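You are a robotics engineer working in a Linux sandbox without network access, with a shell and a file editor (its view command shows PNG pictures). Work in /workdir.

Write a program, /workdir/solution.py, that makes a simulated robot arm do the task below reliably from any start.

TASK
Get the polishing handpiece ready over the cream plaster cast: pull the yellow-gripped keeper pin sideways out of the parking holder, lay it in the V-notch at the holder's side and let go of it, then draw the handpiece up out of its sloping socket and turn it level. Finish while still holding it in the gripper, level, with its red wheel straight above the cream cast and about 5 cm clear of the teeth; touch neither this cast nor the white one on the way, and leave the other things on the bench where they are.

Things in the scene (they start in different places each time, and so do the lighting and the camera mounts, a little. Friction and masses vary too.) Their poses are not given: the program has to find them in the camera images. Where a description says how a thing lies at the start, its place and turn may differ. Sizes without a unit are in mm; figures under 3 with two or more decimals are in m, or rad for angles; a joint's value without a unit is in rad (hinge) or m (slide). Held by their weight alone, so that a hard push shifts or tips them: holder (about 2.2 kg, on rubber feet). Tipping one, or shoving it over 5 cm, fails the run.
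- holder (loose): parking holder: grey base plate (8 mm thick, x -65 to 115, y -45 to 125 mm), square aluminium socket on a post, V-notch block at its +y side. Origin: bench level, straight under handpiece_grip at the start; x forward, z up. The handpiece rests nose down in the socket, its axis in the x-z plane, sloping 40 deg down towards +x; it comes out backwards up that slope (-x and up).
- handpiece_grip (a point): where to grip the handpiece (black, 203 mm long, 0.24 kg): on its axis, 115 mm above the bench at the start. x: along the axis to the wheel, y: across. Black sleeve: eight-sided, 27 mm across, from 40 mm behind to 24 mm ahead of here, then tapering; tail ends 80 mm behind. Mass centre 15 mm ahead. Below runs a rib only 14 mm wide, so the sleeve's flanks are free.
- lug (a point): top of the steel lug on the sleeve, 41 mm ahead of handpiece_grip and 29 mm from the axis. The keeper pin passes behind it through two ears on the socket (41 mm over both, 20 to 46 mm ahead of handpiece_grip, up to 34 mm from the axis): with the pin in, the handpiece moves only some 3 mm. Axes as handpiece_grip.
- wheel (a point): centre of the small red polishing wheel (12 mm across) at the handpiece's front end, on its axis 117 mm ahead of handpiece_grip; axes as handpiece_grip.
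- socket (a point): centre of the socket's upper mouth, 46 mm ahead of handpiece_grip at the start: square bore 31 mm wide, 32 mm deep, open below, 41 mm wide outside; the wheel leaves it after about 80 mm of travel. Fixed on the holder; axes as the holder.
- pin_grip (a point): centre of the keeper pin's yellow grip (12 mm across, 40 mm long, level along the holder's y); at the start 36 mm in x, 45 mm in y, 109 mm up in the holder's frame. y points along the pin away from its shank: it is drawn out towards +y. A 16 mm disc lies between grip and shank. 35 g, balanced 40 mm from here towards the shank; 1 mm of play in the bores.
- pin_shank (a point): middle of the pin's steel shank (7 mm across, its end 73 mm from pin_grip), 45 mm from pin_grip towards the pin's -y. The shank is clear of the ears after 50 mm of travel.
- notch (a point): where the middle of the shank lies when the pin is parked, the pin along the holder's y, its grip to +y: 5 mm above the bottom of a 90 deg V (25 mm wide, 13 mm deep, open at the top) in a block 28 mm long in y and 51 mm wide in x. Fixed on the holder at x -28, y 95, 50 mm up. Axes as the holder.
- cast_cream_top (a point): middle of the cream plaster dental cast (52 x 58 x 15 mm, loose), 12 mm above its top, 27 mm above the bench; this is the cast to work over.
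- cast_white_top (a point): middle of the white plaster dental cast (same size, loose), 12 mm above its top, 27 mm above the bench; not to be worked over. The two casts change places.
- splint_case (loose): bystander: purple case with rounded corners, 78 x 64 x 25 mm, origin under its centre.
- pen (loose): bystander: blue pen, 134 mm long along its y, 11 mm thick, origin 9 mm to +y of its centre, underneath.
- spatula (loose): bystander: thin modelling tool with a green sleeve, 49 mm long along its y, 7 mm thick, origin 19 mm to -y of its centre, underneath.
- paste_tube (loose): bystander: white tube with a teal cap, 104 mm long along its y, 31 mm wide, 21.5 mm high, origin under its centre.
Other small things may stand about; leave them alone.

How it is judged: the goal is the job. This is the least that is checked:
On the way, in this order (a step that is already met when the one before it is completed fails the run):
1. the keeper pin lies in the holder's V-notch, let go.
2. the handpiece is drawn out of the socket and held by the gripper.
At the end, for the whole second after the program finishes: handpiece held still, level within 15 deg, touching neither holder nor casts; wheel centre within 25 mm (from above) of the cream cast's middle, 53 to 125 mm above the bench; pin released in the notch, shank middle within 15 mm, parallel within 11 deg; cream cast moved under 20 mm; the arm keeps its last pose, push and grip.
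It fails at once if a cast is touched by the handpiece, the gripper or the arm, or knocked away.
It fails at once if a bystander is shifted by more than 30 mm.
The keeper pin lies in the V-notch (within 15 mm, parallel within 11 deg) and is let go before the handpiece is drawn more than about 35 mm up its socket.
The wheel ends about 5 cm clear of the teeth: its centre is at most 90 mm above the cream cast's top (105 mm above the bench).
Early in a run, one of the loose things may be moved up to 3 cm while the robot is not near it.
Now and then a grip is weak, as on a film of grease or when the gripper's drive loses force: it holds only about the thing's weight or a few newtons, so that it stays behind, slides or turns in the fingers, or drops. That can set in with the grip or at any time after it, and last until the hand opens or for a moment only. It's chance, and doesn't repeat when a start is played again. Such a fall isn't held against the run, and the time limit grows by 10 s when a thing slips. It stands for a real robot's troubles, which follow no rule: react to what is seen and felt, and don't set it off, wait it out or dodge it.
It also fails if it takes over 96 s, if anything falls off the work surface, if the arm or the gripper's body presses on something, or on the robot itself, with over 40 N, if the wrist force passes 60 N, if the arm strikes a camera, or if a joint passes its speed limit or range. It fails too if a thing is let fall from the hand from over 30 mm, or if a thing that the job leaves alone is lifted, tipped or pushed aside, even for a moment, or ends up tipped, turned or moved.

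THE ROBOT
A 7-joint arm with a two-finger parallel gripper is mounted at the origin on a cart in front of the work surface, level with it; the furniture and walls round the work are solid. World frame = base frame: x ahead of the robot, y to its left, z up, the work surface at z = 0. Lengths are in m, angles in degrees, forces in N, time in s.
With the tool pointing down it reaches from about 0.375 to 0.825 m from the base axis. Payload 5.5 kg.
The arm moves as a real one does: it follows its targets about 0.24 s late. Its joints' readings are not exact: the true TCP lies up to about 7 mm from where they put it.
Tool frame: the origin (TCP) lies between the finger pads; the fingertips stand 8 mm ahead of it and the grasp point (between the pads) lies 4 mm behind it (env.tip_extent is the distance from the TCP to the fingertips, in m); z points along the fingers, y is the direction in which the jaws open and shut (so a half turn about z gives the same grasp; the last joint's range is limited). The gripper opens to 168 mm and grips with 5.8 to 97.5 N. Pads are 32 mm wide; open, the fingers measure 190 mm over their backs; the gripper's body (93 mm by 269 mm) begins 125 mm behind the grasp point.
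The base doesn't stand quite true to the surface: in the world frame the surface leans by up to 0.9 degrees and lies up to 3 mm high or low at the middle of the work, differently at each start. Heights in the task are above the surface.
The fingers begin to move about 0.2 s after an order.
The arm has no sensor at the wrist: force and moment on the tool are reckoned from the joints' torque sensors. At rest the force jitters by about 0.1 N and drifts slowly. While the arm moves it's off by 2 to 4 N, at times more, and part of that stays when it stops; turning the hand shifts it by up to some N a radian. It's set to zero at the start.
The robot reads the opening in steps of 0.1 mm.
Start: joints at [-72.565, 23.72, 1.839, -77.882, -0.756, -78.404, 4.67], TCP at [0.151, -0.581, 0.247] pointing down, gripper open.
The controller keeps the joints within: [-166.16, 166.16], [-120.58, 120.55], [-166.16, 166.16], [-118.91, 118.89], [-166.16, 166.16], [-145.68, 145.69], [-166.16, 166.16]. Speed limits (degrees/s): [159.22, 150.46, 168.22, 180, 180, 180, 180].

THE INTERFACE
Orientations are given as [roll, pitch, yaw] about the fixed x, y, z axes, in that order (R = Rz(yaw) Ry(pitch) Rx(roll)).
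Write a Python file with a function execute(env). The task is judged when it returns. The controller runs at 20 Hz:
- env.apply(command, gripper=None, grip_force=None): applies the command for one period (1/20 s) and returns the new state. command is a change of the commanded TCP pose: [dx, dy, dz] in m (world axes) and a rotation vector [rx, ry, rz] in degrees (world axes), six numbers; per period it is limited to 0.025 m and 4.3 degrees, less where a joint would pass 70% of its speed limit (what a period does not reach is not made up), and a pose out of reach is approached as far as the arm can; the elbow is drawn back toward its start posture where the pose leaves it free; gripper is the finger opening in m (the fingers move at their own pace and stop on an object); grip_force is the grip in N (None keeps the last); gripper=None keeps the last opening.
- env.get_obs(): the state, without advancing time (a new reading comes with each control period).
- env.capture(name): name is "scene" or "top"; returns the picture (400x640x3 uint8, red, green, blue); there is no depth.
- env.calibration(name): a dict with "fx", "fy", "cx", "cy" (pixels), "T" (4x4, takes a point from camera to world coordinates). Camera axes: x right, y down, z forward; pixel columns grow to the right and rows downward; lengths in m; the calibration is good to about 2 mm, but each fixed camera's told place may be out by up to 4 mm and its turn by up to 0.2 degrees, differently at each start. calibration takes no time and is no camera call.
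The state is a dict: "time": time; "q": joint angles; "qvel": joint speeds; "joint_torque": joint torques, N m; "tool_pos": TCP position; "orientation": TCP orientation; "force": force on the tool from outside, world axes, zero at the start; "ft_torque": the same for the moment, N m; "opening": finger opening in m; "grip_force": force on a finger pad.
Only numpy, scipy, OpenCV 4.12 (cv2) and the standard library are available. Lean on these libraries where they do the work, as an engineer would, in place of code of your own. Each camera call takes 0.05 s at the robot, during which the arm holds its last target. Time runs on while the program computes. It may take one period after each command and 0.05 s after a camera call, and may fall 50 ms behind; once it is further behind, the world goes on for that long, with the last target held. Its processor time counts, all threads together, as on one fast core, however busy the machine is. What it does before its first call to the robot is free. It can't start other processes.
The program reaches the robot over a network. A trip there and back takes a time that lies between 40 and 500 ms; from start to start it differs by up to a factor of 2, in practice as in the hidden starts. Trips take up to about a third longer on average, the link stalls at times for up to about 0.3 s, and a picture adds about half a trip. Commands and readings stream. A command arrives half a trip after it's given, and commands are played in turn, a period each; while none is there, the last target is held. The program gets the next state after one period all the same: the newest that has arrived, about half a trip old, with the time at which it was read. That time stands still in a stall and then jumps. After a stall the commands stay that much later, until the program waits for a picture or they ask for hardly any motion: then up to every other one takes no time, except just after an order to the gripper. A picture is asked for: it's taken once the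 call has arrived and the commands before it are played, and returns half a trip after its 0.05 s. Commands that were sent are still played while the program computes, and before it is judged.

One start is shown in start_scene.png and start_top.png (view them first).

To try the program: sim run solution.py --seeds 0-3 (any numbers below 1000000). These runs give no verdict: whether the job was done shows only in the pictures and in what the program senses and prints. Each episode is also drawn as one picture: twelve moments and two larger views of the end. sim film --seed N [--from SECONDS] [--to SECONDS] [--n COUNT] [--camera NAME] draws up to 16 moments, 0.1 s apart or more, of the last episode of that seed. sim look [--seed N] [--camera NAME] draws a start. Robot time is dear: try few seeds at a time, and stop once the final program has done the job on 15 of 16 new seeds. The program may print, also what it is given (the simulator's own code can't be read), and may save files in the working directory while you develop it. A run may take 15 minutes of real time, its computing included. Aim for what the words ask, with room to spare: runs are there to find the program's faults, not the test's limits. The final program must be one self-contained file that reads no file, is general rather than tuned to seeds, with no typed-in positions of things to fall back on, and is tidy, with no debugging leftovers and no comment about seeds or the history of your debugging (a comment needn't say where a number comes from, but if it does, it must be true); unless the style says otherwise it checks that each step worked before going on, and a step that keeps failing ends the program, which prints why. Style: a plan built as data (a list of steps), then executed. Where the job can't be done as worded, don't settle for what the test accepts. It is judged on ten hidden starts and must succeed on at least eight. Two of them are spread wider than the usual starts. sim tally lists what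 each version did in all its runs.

View /workdir/start_scene.png

View /workdir/start_top.png

```bash
cd /workdir; ls -la; sim --help; sim run --help; sim look --help; sim film --help; nproc; python3 -c "import cv2,scipy,numpy,sys;print(sys.version,cv2.__version__,scipy.__version__,numpy.__version__)"
```

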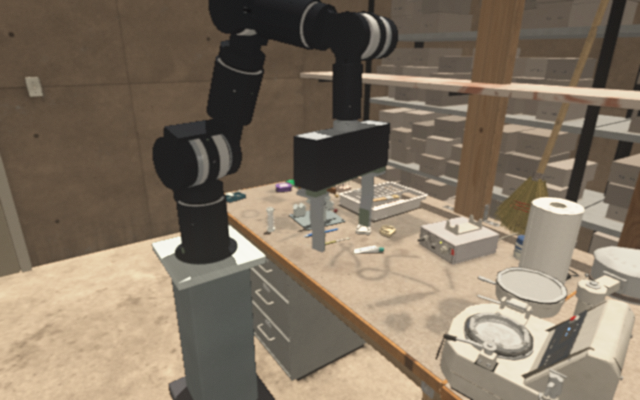

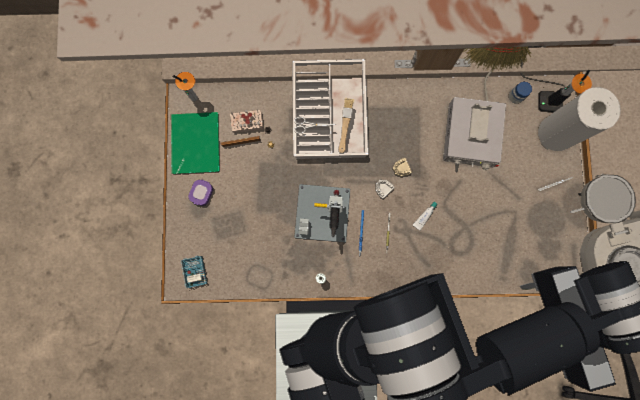

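```text
total 708
drwxr-xr-x  3 agent agent   4096 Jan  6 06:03 .
drwxr-xr-x 23 root  root    4096 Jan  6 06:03 ..
drwxr-xr-x  2 agent agent   4096 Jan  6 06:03 pics
-rw-r--r--  1 agent agent 337517 Jan  1  1970 start_scene.png
-rw-r--r--  1 agent agent 372632 Jan  1  1970 start_top.png
usage: sim [-h] {run,look,film,tally} ...

positional arguments:
  {run,look,film,tally}

options:
  -h, --help            show this help message and exit
usage: sim run [-h] [--seeds SEEDS] [--film] program

positional arguments:
  program

options:
  -h, --help     show this help message and exit
  --seeds SEEDS
  --film
usage: sim look [-h] [--seed SEED] [--camera CAMERA]

options:
  -h, --help       show this help message and exit
  --seed SEED
  --camera CAMERA
usage: sim film [-h] [--seed SEED] [--from START] [--to STOP] [--n N]
                [--camera CAMERA]

options:
  -h, --help       show this help message and exit
  --seed SEED
  --from START
  --to STOP
  --n N
  --camera CAMERA
4
3.13.15 (main, Aug  5 2026, 12:25:43) [GCC 15.3.0] 4.12.0 1.16.1 2.3.5
```

```bash
cd /workdir; mkdir -p data; cat > grab.py <<'E'
import numpy as np, cv2, pickle, time, os
def execute(env):
    d={n:(env.capture(n),env.calibration(n)) for n in ('top','scene')}
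    o=env.get_obs()
    print(o); print(d['top'][1]); print(d['scene'][1]); print(env.tip_extent, [a for a in dir(env) if a[0]!='_'])
    pickle.dump((d,o),open('/workdir/data/g_%d.pkl'%int(time.time()*1000),'wb'))
E
time sim run grab.py --seeds 0-1; ls data pics; sim look --seed 2; sim look --seed 2 --camera top; sim look --camera foo
```

```text
seed 0: ran (2.33 s)
  peaks (forces smoothed over 0.04 s; joint_speed as a share of its limit): {'wrist_N': 0.09, 'joint_speed': 0.0}
  printed:
    {'time': 0.875, 'q': array([-72.56498787,  23.71784338,   1.84200993, -77.90793014,
            -0.7519211 , -78.40367934,   4.66964043]), 'qvel': array([-0.03166991,  0.05881172, -0.0044101 , -0.01463945, -0.00413122,
           -0.03442428,  0.07605101]), 'joint_torque': array([-2.73917259e-01, -9.24925621e+01, -3.65844973e+00,  3.87162859e+01,
           -1.76169681e+00,  1.50270360e-02,  2.64310853e-03]), 'tool_pos': array([ 0.15124292, -0.58042724,  0.24636943]), 'orientation': array([-1.79997160e+02,  1.78550620e-02, -7.53967226e+01]), 'force': array([ 0.09902065,  0.07906496, -0.17208847]), 'ft_torque': array([-0.01076774,  0.00256535, -0.00328923]), 'grip_force': 0.0, 'opening': 0.167634}
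    {'fx': 500.29385151238023, 'fy': 500.29385151238023, 'cx': 322.7116197756967, 'cy': 206.41159745226375, 'T': array([[ 0.00407658, -0.99346089,  0.11410017,  0.30232204],
           [-0.99997066, -0.00330995,  0.00690757, -0.01201085],
           [-0.00648474, -0.11412498, -0.99344524,  1.62175484],
           [ 0.        ,  0.        ,  0.        ,  1.        ]])}
    {'fx': 395.54109733341664, 'fy': 395.54109733341664, 'cx': 316.86171233455264, 'cy': 199.35966314337426, 'T': array([[ 0.80942976, -0.21847587,  0.54506124, -0.40237403],
           [-0.58620337, -0.24612437,  0.7718733 , -1.24436944],
           [-0.03448284, -0.94429396, -0.32729169,  0.61108945],
           [ 0.        ,  0.        ,  0.        ,  1.        ]])}
    0.008 ['Unreachable', 'apply', 'calibration', 'capture', 'get_obs', 'tip_extent']
seed 1: ran (1.99 s)
  peaks (forces smoothed over 0.04 s; joint_speed as a share of its limit): {'wrist_N': 0.1, 'joint_speed': 0.0}
  printed:
    {'time': 0.6, 'q': array([-72.56552934,  23.72141105,   1.84176335, -77.90811732,
            -0.75215281, -78.40355589,   4.66951317]), 'qvel': array([-0.00535259, -0.12104675,  0.02399976, -0.06164289,  0.07884935,
           -0.00570734, -0.02281739]), 'joint_torque': array([ 8.15252261e-01, -9.21880532e+01, -3.25798392e+00,  3.85902710e+01,
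           -1.69226922e+00, -3.19780627e-02, -2.01992940e-02]), 'tool_pos': array([ 0.15123139, -0.58042357,  0.24633127]), 'orientation': array([-1.79997666e+02,  2.14585283e-02, -7.53973136e+01]), 'force': array([ 0.02461472, -0.26705395,  0.04710944]), 'ft_torque': array([ 8.71052683e-04, -2.52520291e-05, -6.58474224e-03]), 'grip_force': 0.0, 'opening': 0.167634}
    {'fx': 500.29385151238023, 'fy': 500.29385151238023, 'cx': 322.7116197756967, 'cy': 206.41159745226375, 'T': array([[-0.01924747, -0.99654503,  0.08079317,  0.32423427],
           [-0.9997982 ,  0.01871922, -0.00729075, -0.0085886 ],
           [ 0.00575317, -0.08091719, -0.99670422,  1.61781933],
           [ 0.        ,  0.        ,  0.        ,  1.        ]])}
    {'fx': 395.54109733341664, 'fy': 395.54109733341664, 'cx': 316.86171233455264, 'cy': 199.35966314337426, 'T': array([[ 0.81102515, -0.20993729,  0.54604445, -0.3794169 ],
           [-0.58487876, -0.27111159,  0.76447063, -1.22090933],
           [-0.01245191, -0.93937471, -0.34266618,  0.63443073],
           [ 0.        ,  0.        ,  0.        ,  1.        ]])}
    0.008 ['Unreachable', 'apply', 'calibration', 'capture', 'get_obs', 'tip_extent']
2 run
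data:
g_1799215428162.pkl
g_1799215428846.pkl

pics:
picture: /workdir/pics/look_1.png
picture: /workdir/pics/look_2.png

real	0m17.828s
user	0m0.059s
sys	0m0.008s
refused: cameras: scene, top
```

```bash
cd /workdir; python3 -c "
import cv2,pickle,glob
for f in ['pics/look_1.png','pics/look_2.png']: print(cv2.imread(f).shape)
ims=[]
for f in sorted(glob.glob('data/g_*')):
    d,o=pickle.load(open(f,'rb'))
    t=d['top'][0][130:290,260:460,::-1]; s=d['scene'][0][160:280,250:400,::-1]
    ims.append(cv2.hconcat([cv2.resize(t,(1000,800),interpolation=cv2.INTER_CUBIC),cv2.resize(s,(1000,800),interpolation=cv2.INTER_CUBIC)]))
cv2.imwrite('v.png',cv2.vconcat(ims))
"
```

View /workdir/v.png

View /workdir/pics/look_2.png

```text
(400, 640, 3)
(400, 640, 3)
```

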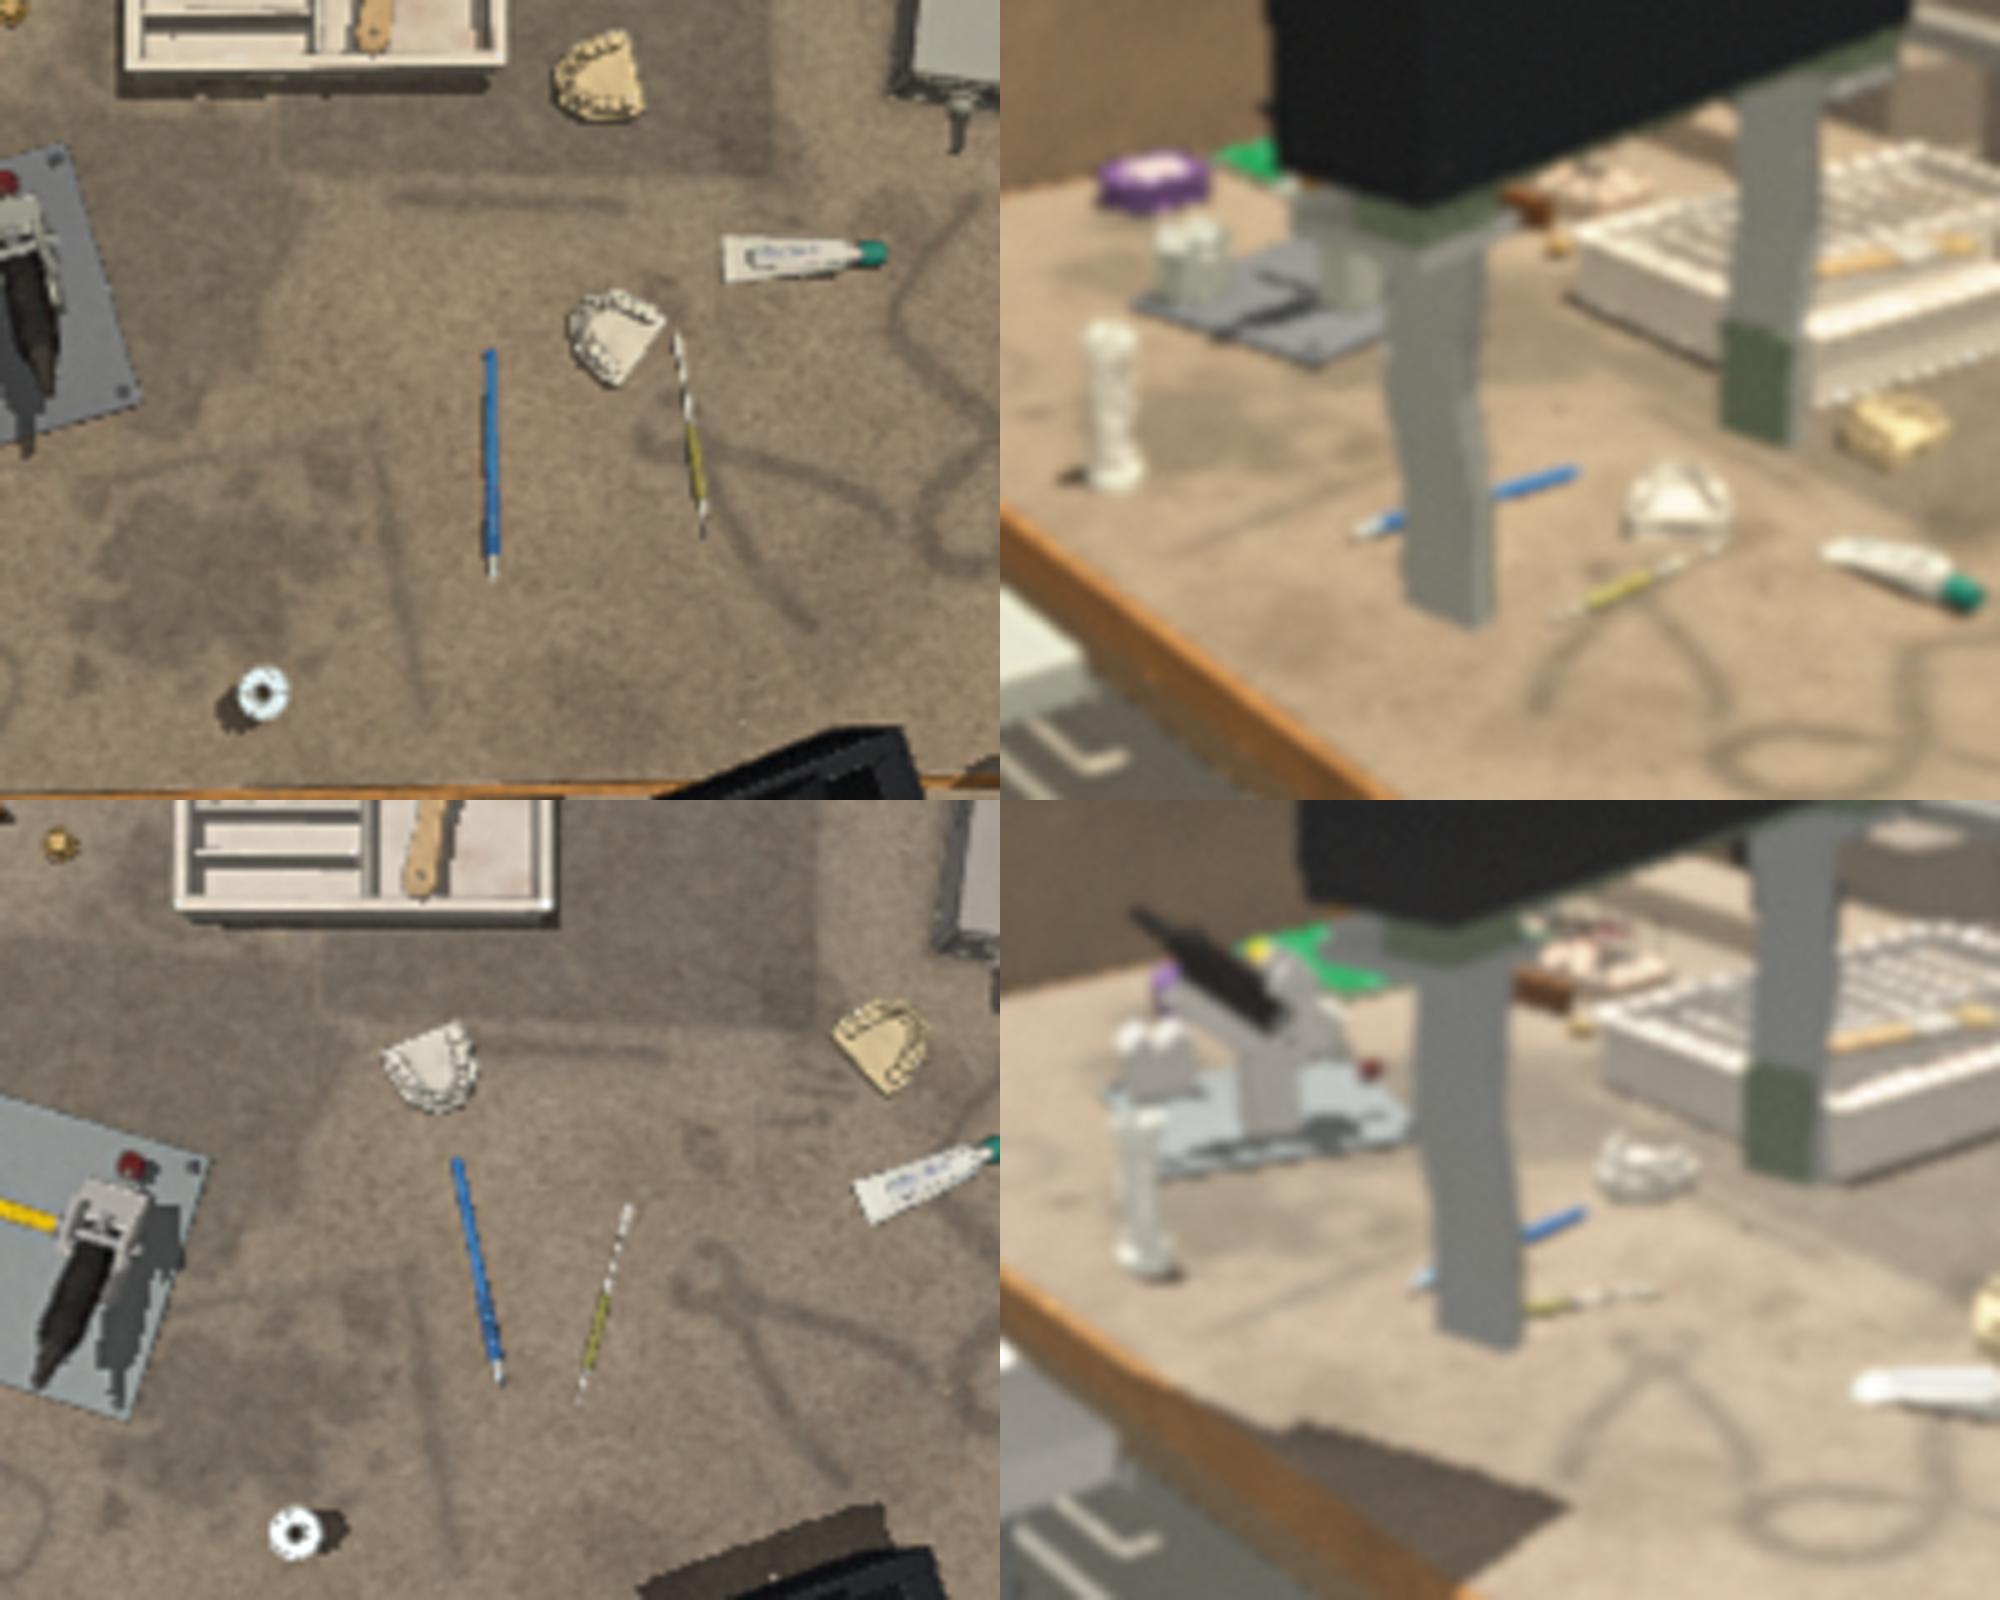

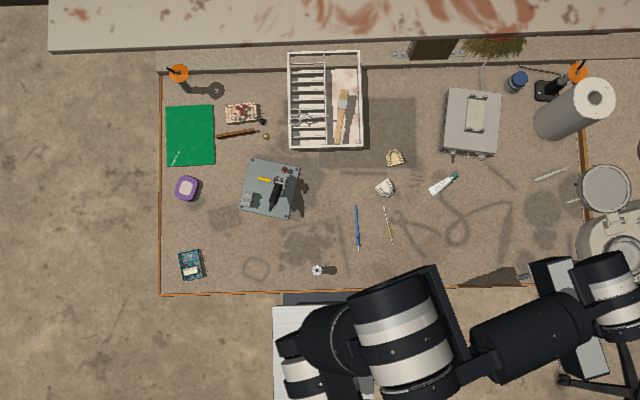

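```bash
cd /workdir; sed -i '/print/d' grab.py; sim run grab.py --seeds 2-13 | grep -c ran; python3 -c "
import cv2,pickle,glob
ims=[]
for f in sorted(glob.glob('data/g_*'))[2:]:
    d,o=pickle.load(open(f,'rb'))
    t=d['top'][0][110:300,170:490,::-1]
    ims.append(cv2.resize(t,None,fx=2,fy=2,interpolation=cv2.INTER_CUBIC))
cv2.imwrite('v.png',cv2.vconcat([cv2.hconcat(ims[i:i+3]) for i in range(0,12,3)]))
"
```

View /workdir/v.png

```text
12
```

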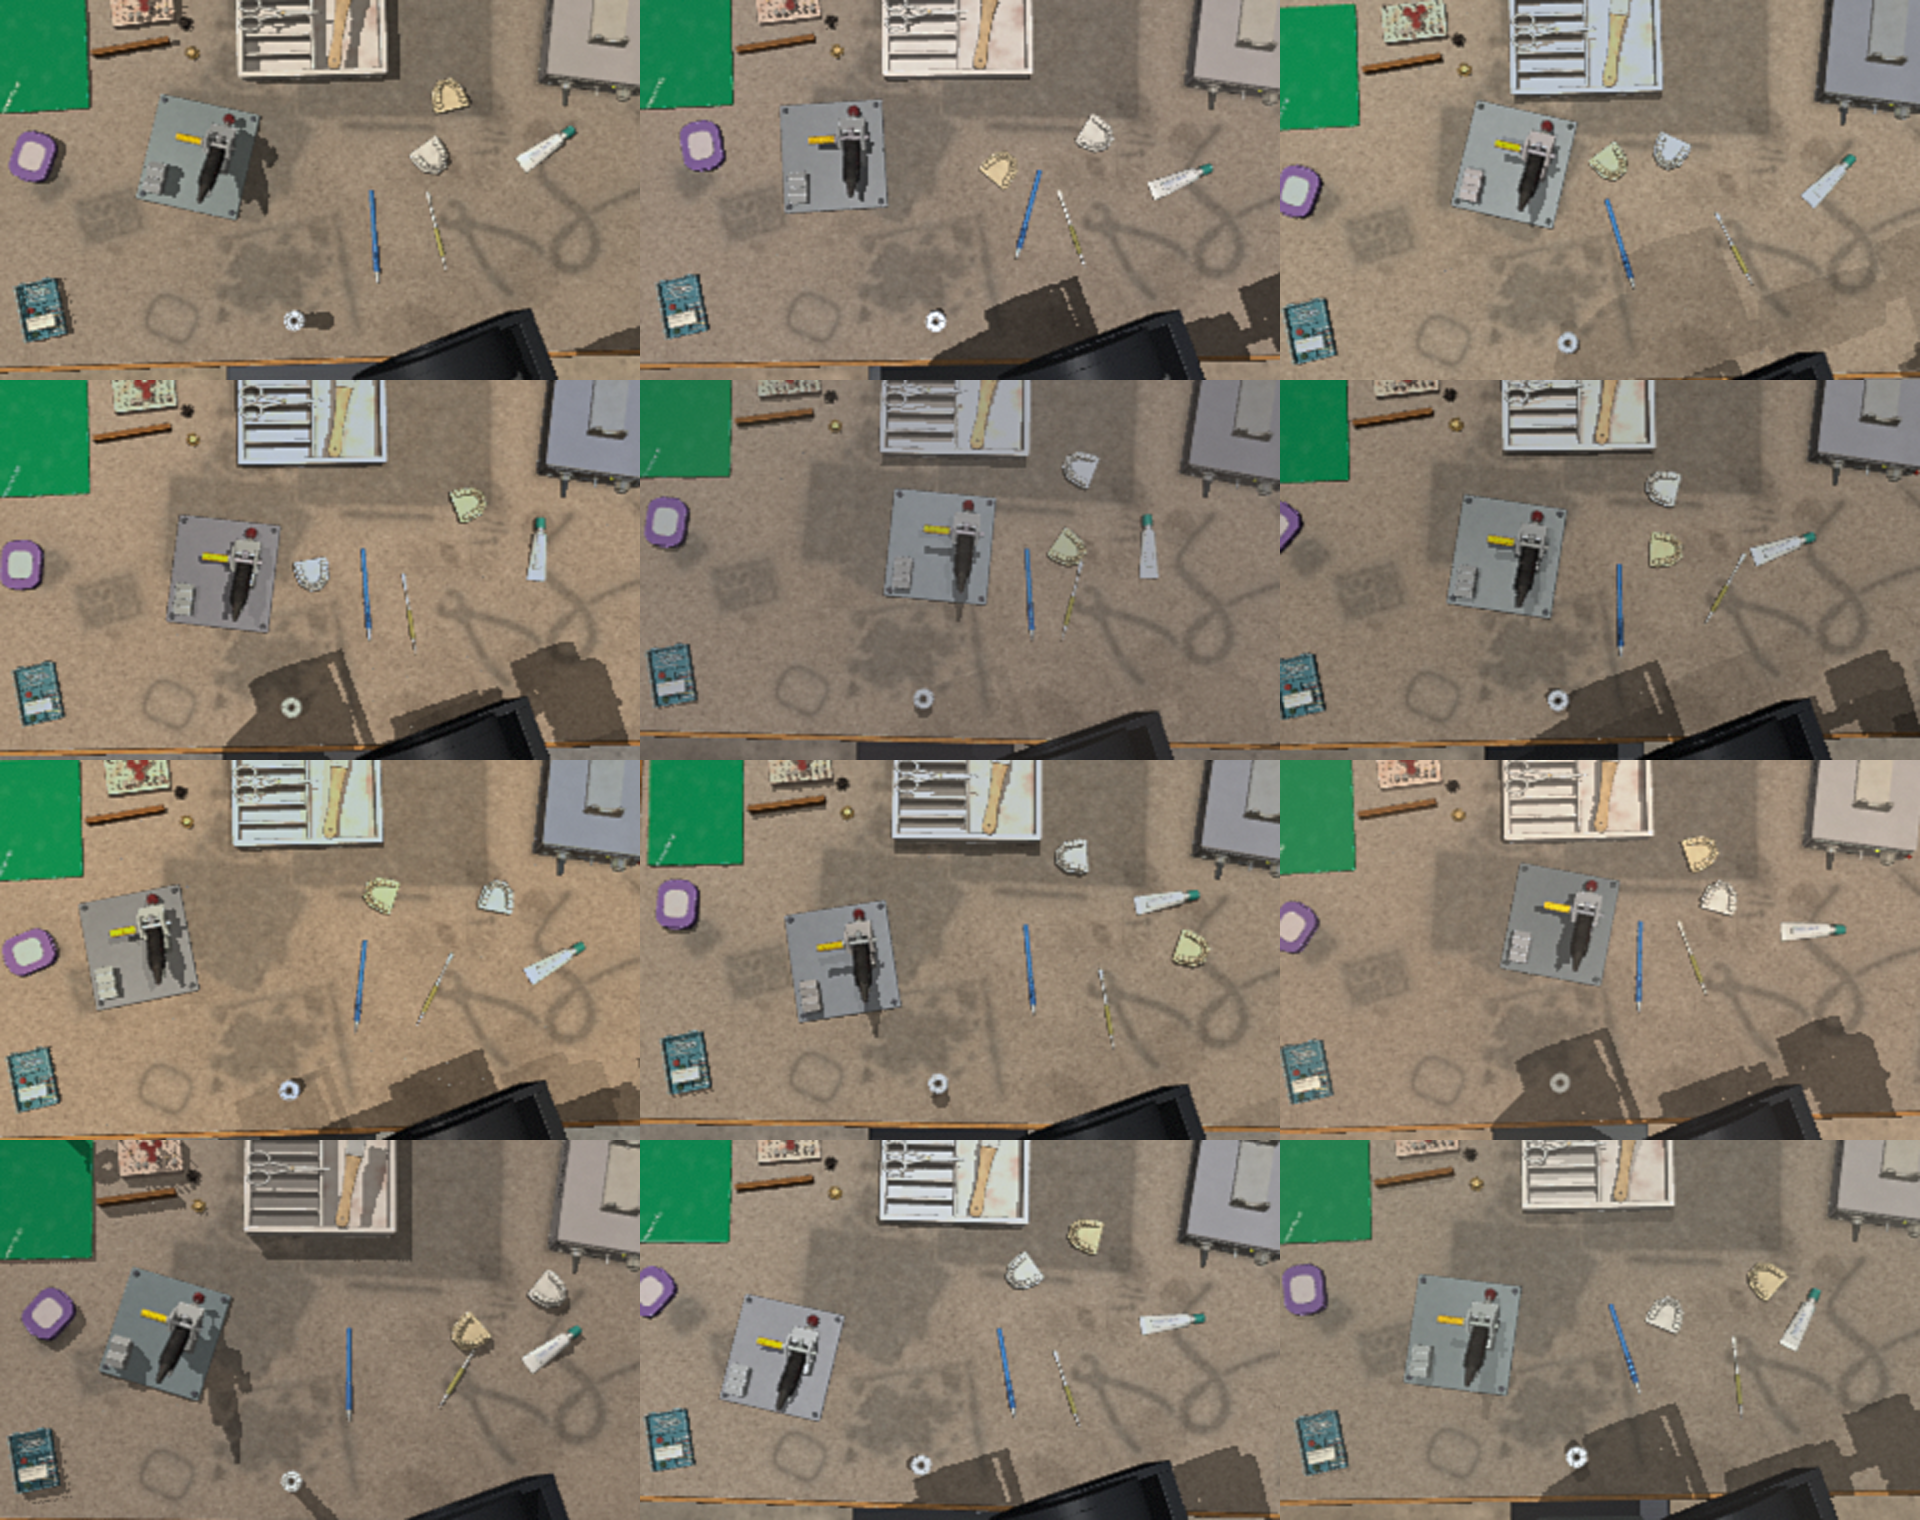

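```bash
cd /workdir; cat > vis0.py <<'E'
import numpy as np, cv2
from scipy import ndimage, optimize
class Cam:
    def __init__(s,c):
        s.f=np.array([c['fx'],c['fy']]); s.c=np.array([c['cx'],c['cy']]); T=np.array(c['T']); s.R=T[:3,:3]; s.t=T[:3,3]
    def project(s,P):
        p=(np.asarray(P)-s.t)@s.R; return p[...,:2]/p[...,2:]*s.f+s.c
    def back(s,uv,z):
        uv=np.asarray(uv,float); d=np.concatenate([(uv-s.c)/s.f,np.ones(uv.shape[:-1]+(1,))],-1)@s.R.T
        return s.t+d*((z-s.t[2])/d[...,2:])
def Rz(a): c,s=np.cos(a),np.sin(a); return np.array([[c,-s,0],[s,c,0],[0,0,1]])
def sample(im,uv): return ndimage.map_coordinates(im,[uv[...,1],uv[...,0]],order=1,mode='nearest')
def holder(img,cam):
    f=img.astype(np.float32)+4
    hsv=cv2.cvtColor(img,cv2.COLOR_RGB2HSV)
    m=((hsv[...,0]>18)&(hsv[...,0]<38)&(hsv[...,1]>150)&(hsv[...,2]>90)).astype(np.uint8)
    n,lab,st,ce=cv2.connectedComponentsWithStats(m)
    blue=np.log(f[...,2]/f[...,0])
    g=np.stack(np.meshgrid(np.arange(.002,.011,.004),np.linspace(.05,.95,24)),-1).reshape(-1,2)
    C=np.array([[-.065,-.045],[.115,-.045],[.115,.125],[-.065,.125]])
    def ring(ds):
        I=[];O=[]
        for i in range(4):
            a,b=C[i],C[(i+1)%4]; e=(b-a)/np.linalg.norm(b-a); nn=np.array([-e[1],e[0]])
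            for d in ds:
                p=a+np.linspace(.05,.95,40)[:,None]*(b-a); I.append(p+d*nn); O.append(p-d*nn)
        z=lambda P:np.c_[np.vstack(P),np.full(len(np.vstack(P)),.008)]
        return z(I),z(O)
    I,O=ring([.003,.008]); I2,O2=ring([.001,.002,.003])
    def sc(p,I,O):
        R=Rz(p[2]);t=np.array([p[0],p[1],0])
        return np.clip(sample(blue,cam.project(I@R.T+t))-sample(blue,cam.project(O@R.T+t)),-.5,.5).mean()
    best=(-9,)
    for i in range(1,n):
        if not 15<st[i,4]<120: continue
        P=cam.back(ce[i],.109)
        for a in np.radians(np.arange(-60,61,3)):
            t=P-Rz(a)@[.036,.045,.109]; p=np.array([t[0],t[1],a]); s=sc(p,I,O)
            if s>best[0]: best=(s,p,P)
    s,p,P=best
    r=optimize.minimize(lambda x:-sc(x,I2,O2),p,method='Nelder-Mead',options=dict(initial_simplex=p+np.vstack([np.zeros(3),np.diag([.003,.003,.03])]),xatol=1e-4,fatol=1e-5))
    p=r.x
    return p,s,-r.fun,Rz(p[2]).T@(P-[p[0],p[1],0])
if __name__=='__main__':
    import pickle,glob
    ims=[]
    for f in sorted(glob.glob('data/g_*')):
        d,o=pickle.load(open(f,'rb')); cam=Cam(d['top'][1]); img=d['top'][0]
        p,s,s2,pin=holder(img,cam); print(p[:2].round(4),np.degrees(p[2]).round(1),round(s,2),round(s2,2),(pin*1000).round(1))
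        xs,ys=np.meshgrid(np.arange(.13,-.1,-.0005),np.arange(.15,-.07,-.0005),indexing='ij')
        uv=cam.project(np.stack([xs,ys,0*xs+.008],-1)@Rz(p[2]).T+[p[0],p[1],0]).astype(np.float32)
        im=cv2.remap(img,uv[...,0],uv[...,1],cv2.INTER_CUBIC)[...,::-1].copy()
        cv2.rectangle(im,(50,30),(390,390),(0,0,255),1); ims.append(im)
    cv2.imwrite('v.png',cv2.vconcat([cv2.hconcat(ims[i:i+4]) for i in range(0,12,4)]))
E
python3 vis0.py
```

View /workdir/v.png

```text
[0.4949 0.1514] 15.3 0.27 0.21 [ 38.1  45.1 109. ]
[0.4081 0.1429] -16.8 0.23 0.18 [ 37.2  45.3 109. ]
[0.5043 0.1312] -14.1 0.26 0.19 [ 36.5  46.2 109. ]
[0.5089 0.1307] 3.0 0.22 0.17 [ 35.1  46.2 109. ]
[0.5112 0.0588] -14.7 0.24 0.19 [ 38.2  46.3 109. ]
[0.4517 0.0834] -7.5 0.25 0.19 [ 36.5  45.  109. ]
[ 0.4841 -0.0491] -4.2 0.23 0.18 [ 37.8  45.4 109. ]
[0.4639 0.0547] -9.4 0.24 0.19 [ 35.4  43.6 109. ]
[0.4818 0.2067] 9.8 0.24 0.19 [ 37.7  46.4 109. ]
[0.4469 0.1292] 9.3 0.25 0.2 [ 38.1  46.6 109. ]
[ 0.4885 -0.0265] -12.2 0.22 0.17 [ 37.9  45.6 109. ]
[0.4541 0.1852] -16.1 0.27 0.21 [ 36.3  47.1 109. ]
[0.3996 0.2134] -11.1 0.23 0.18 [ 35.   46.7 109. ]
[0.433  0.1579] -8.4 0.22 0.18 [ 37.6  46.8 109. ]
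```

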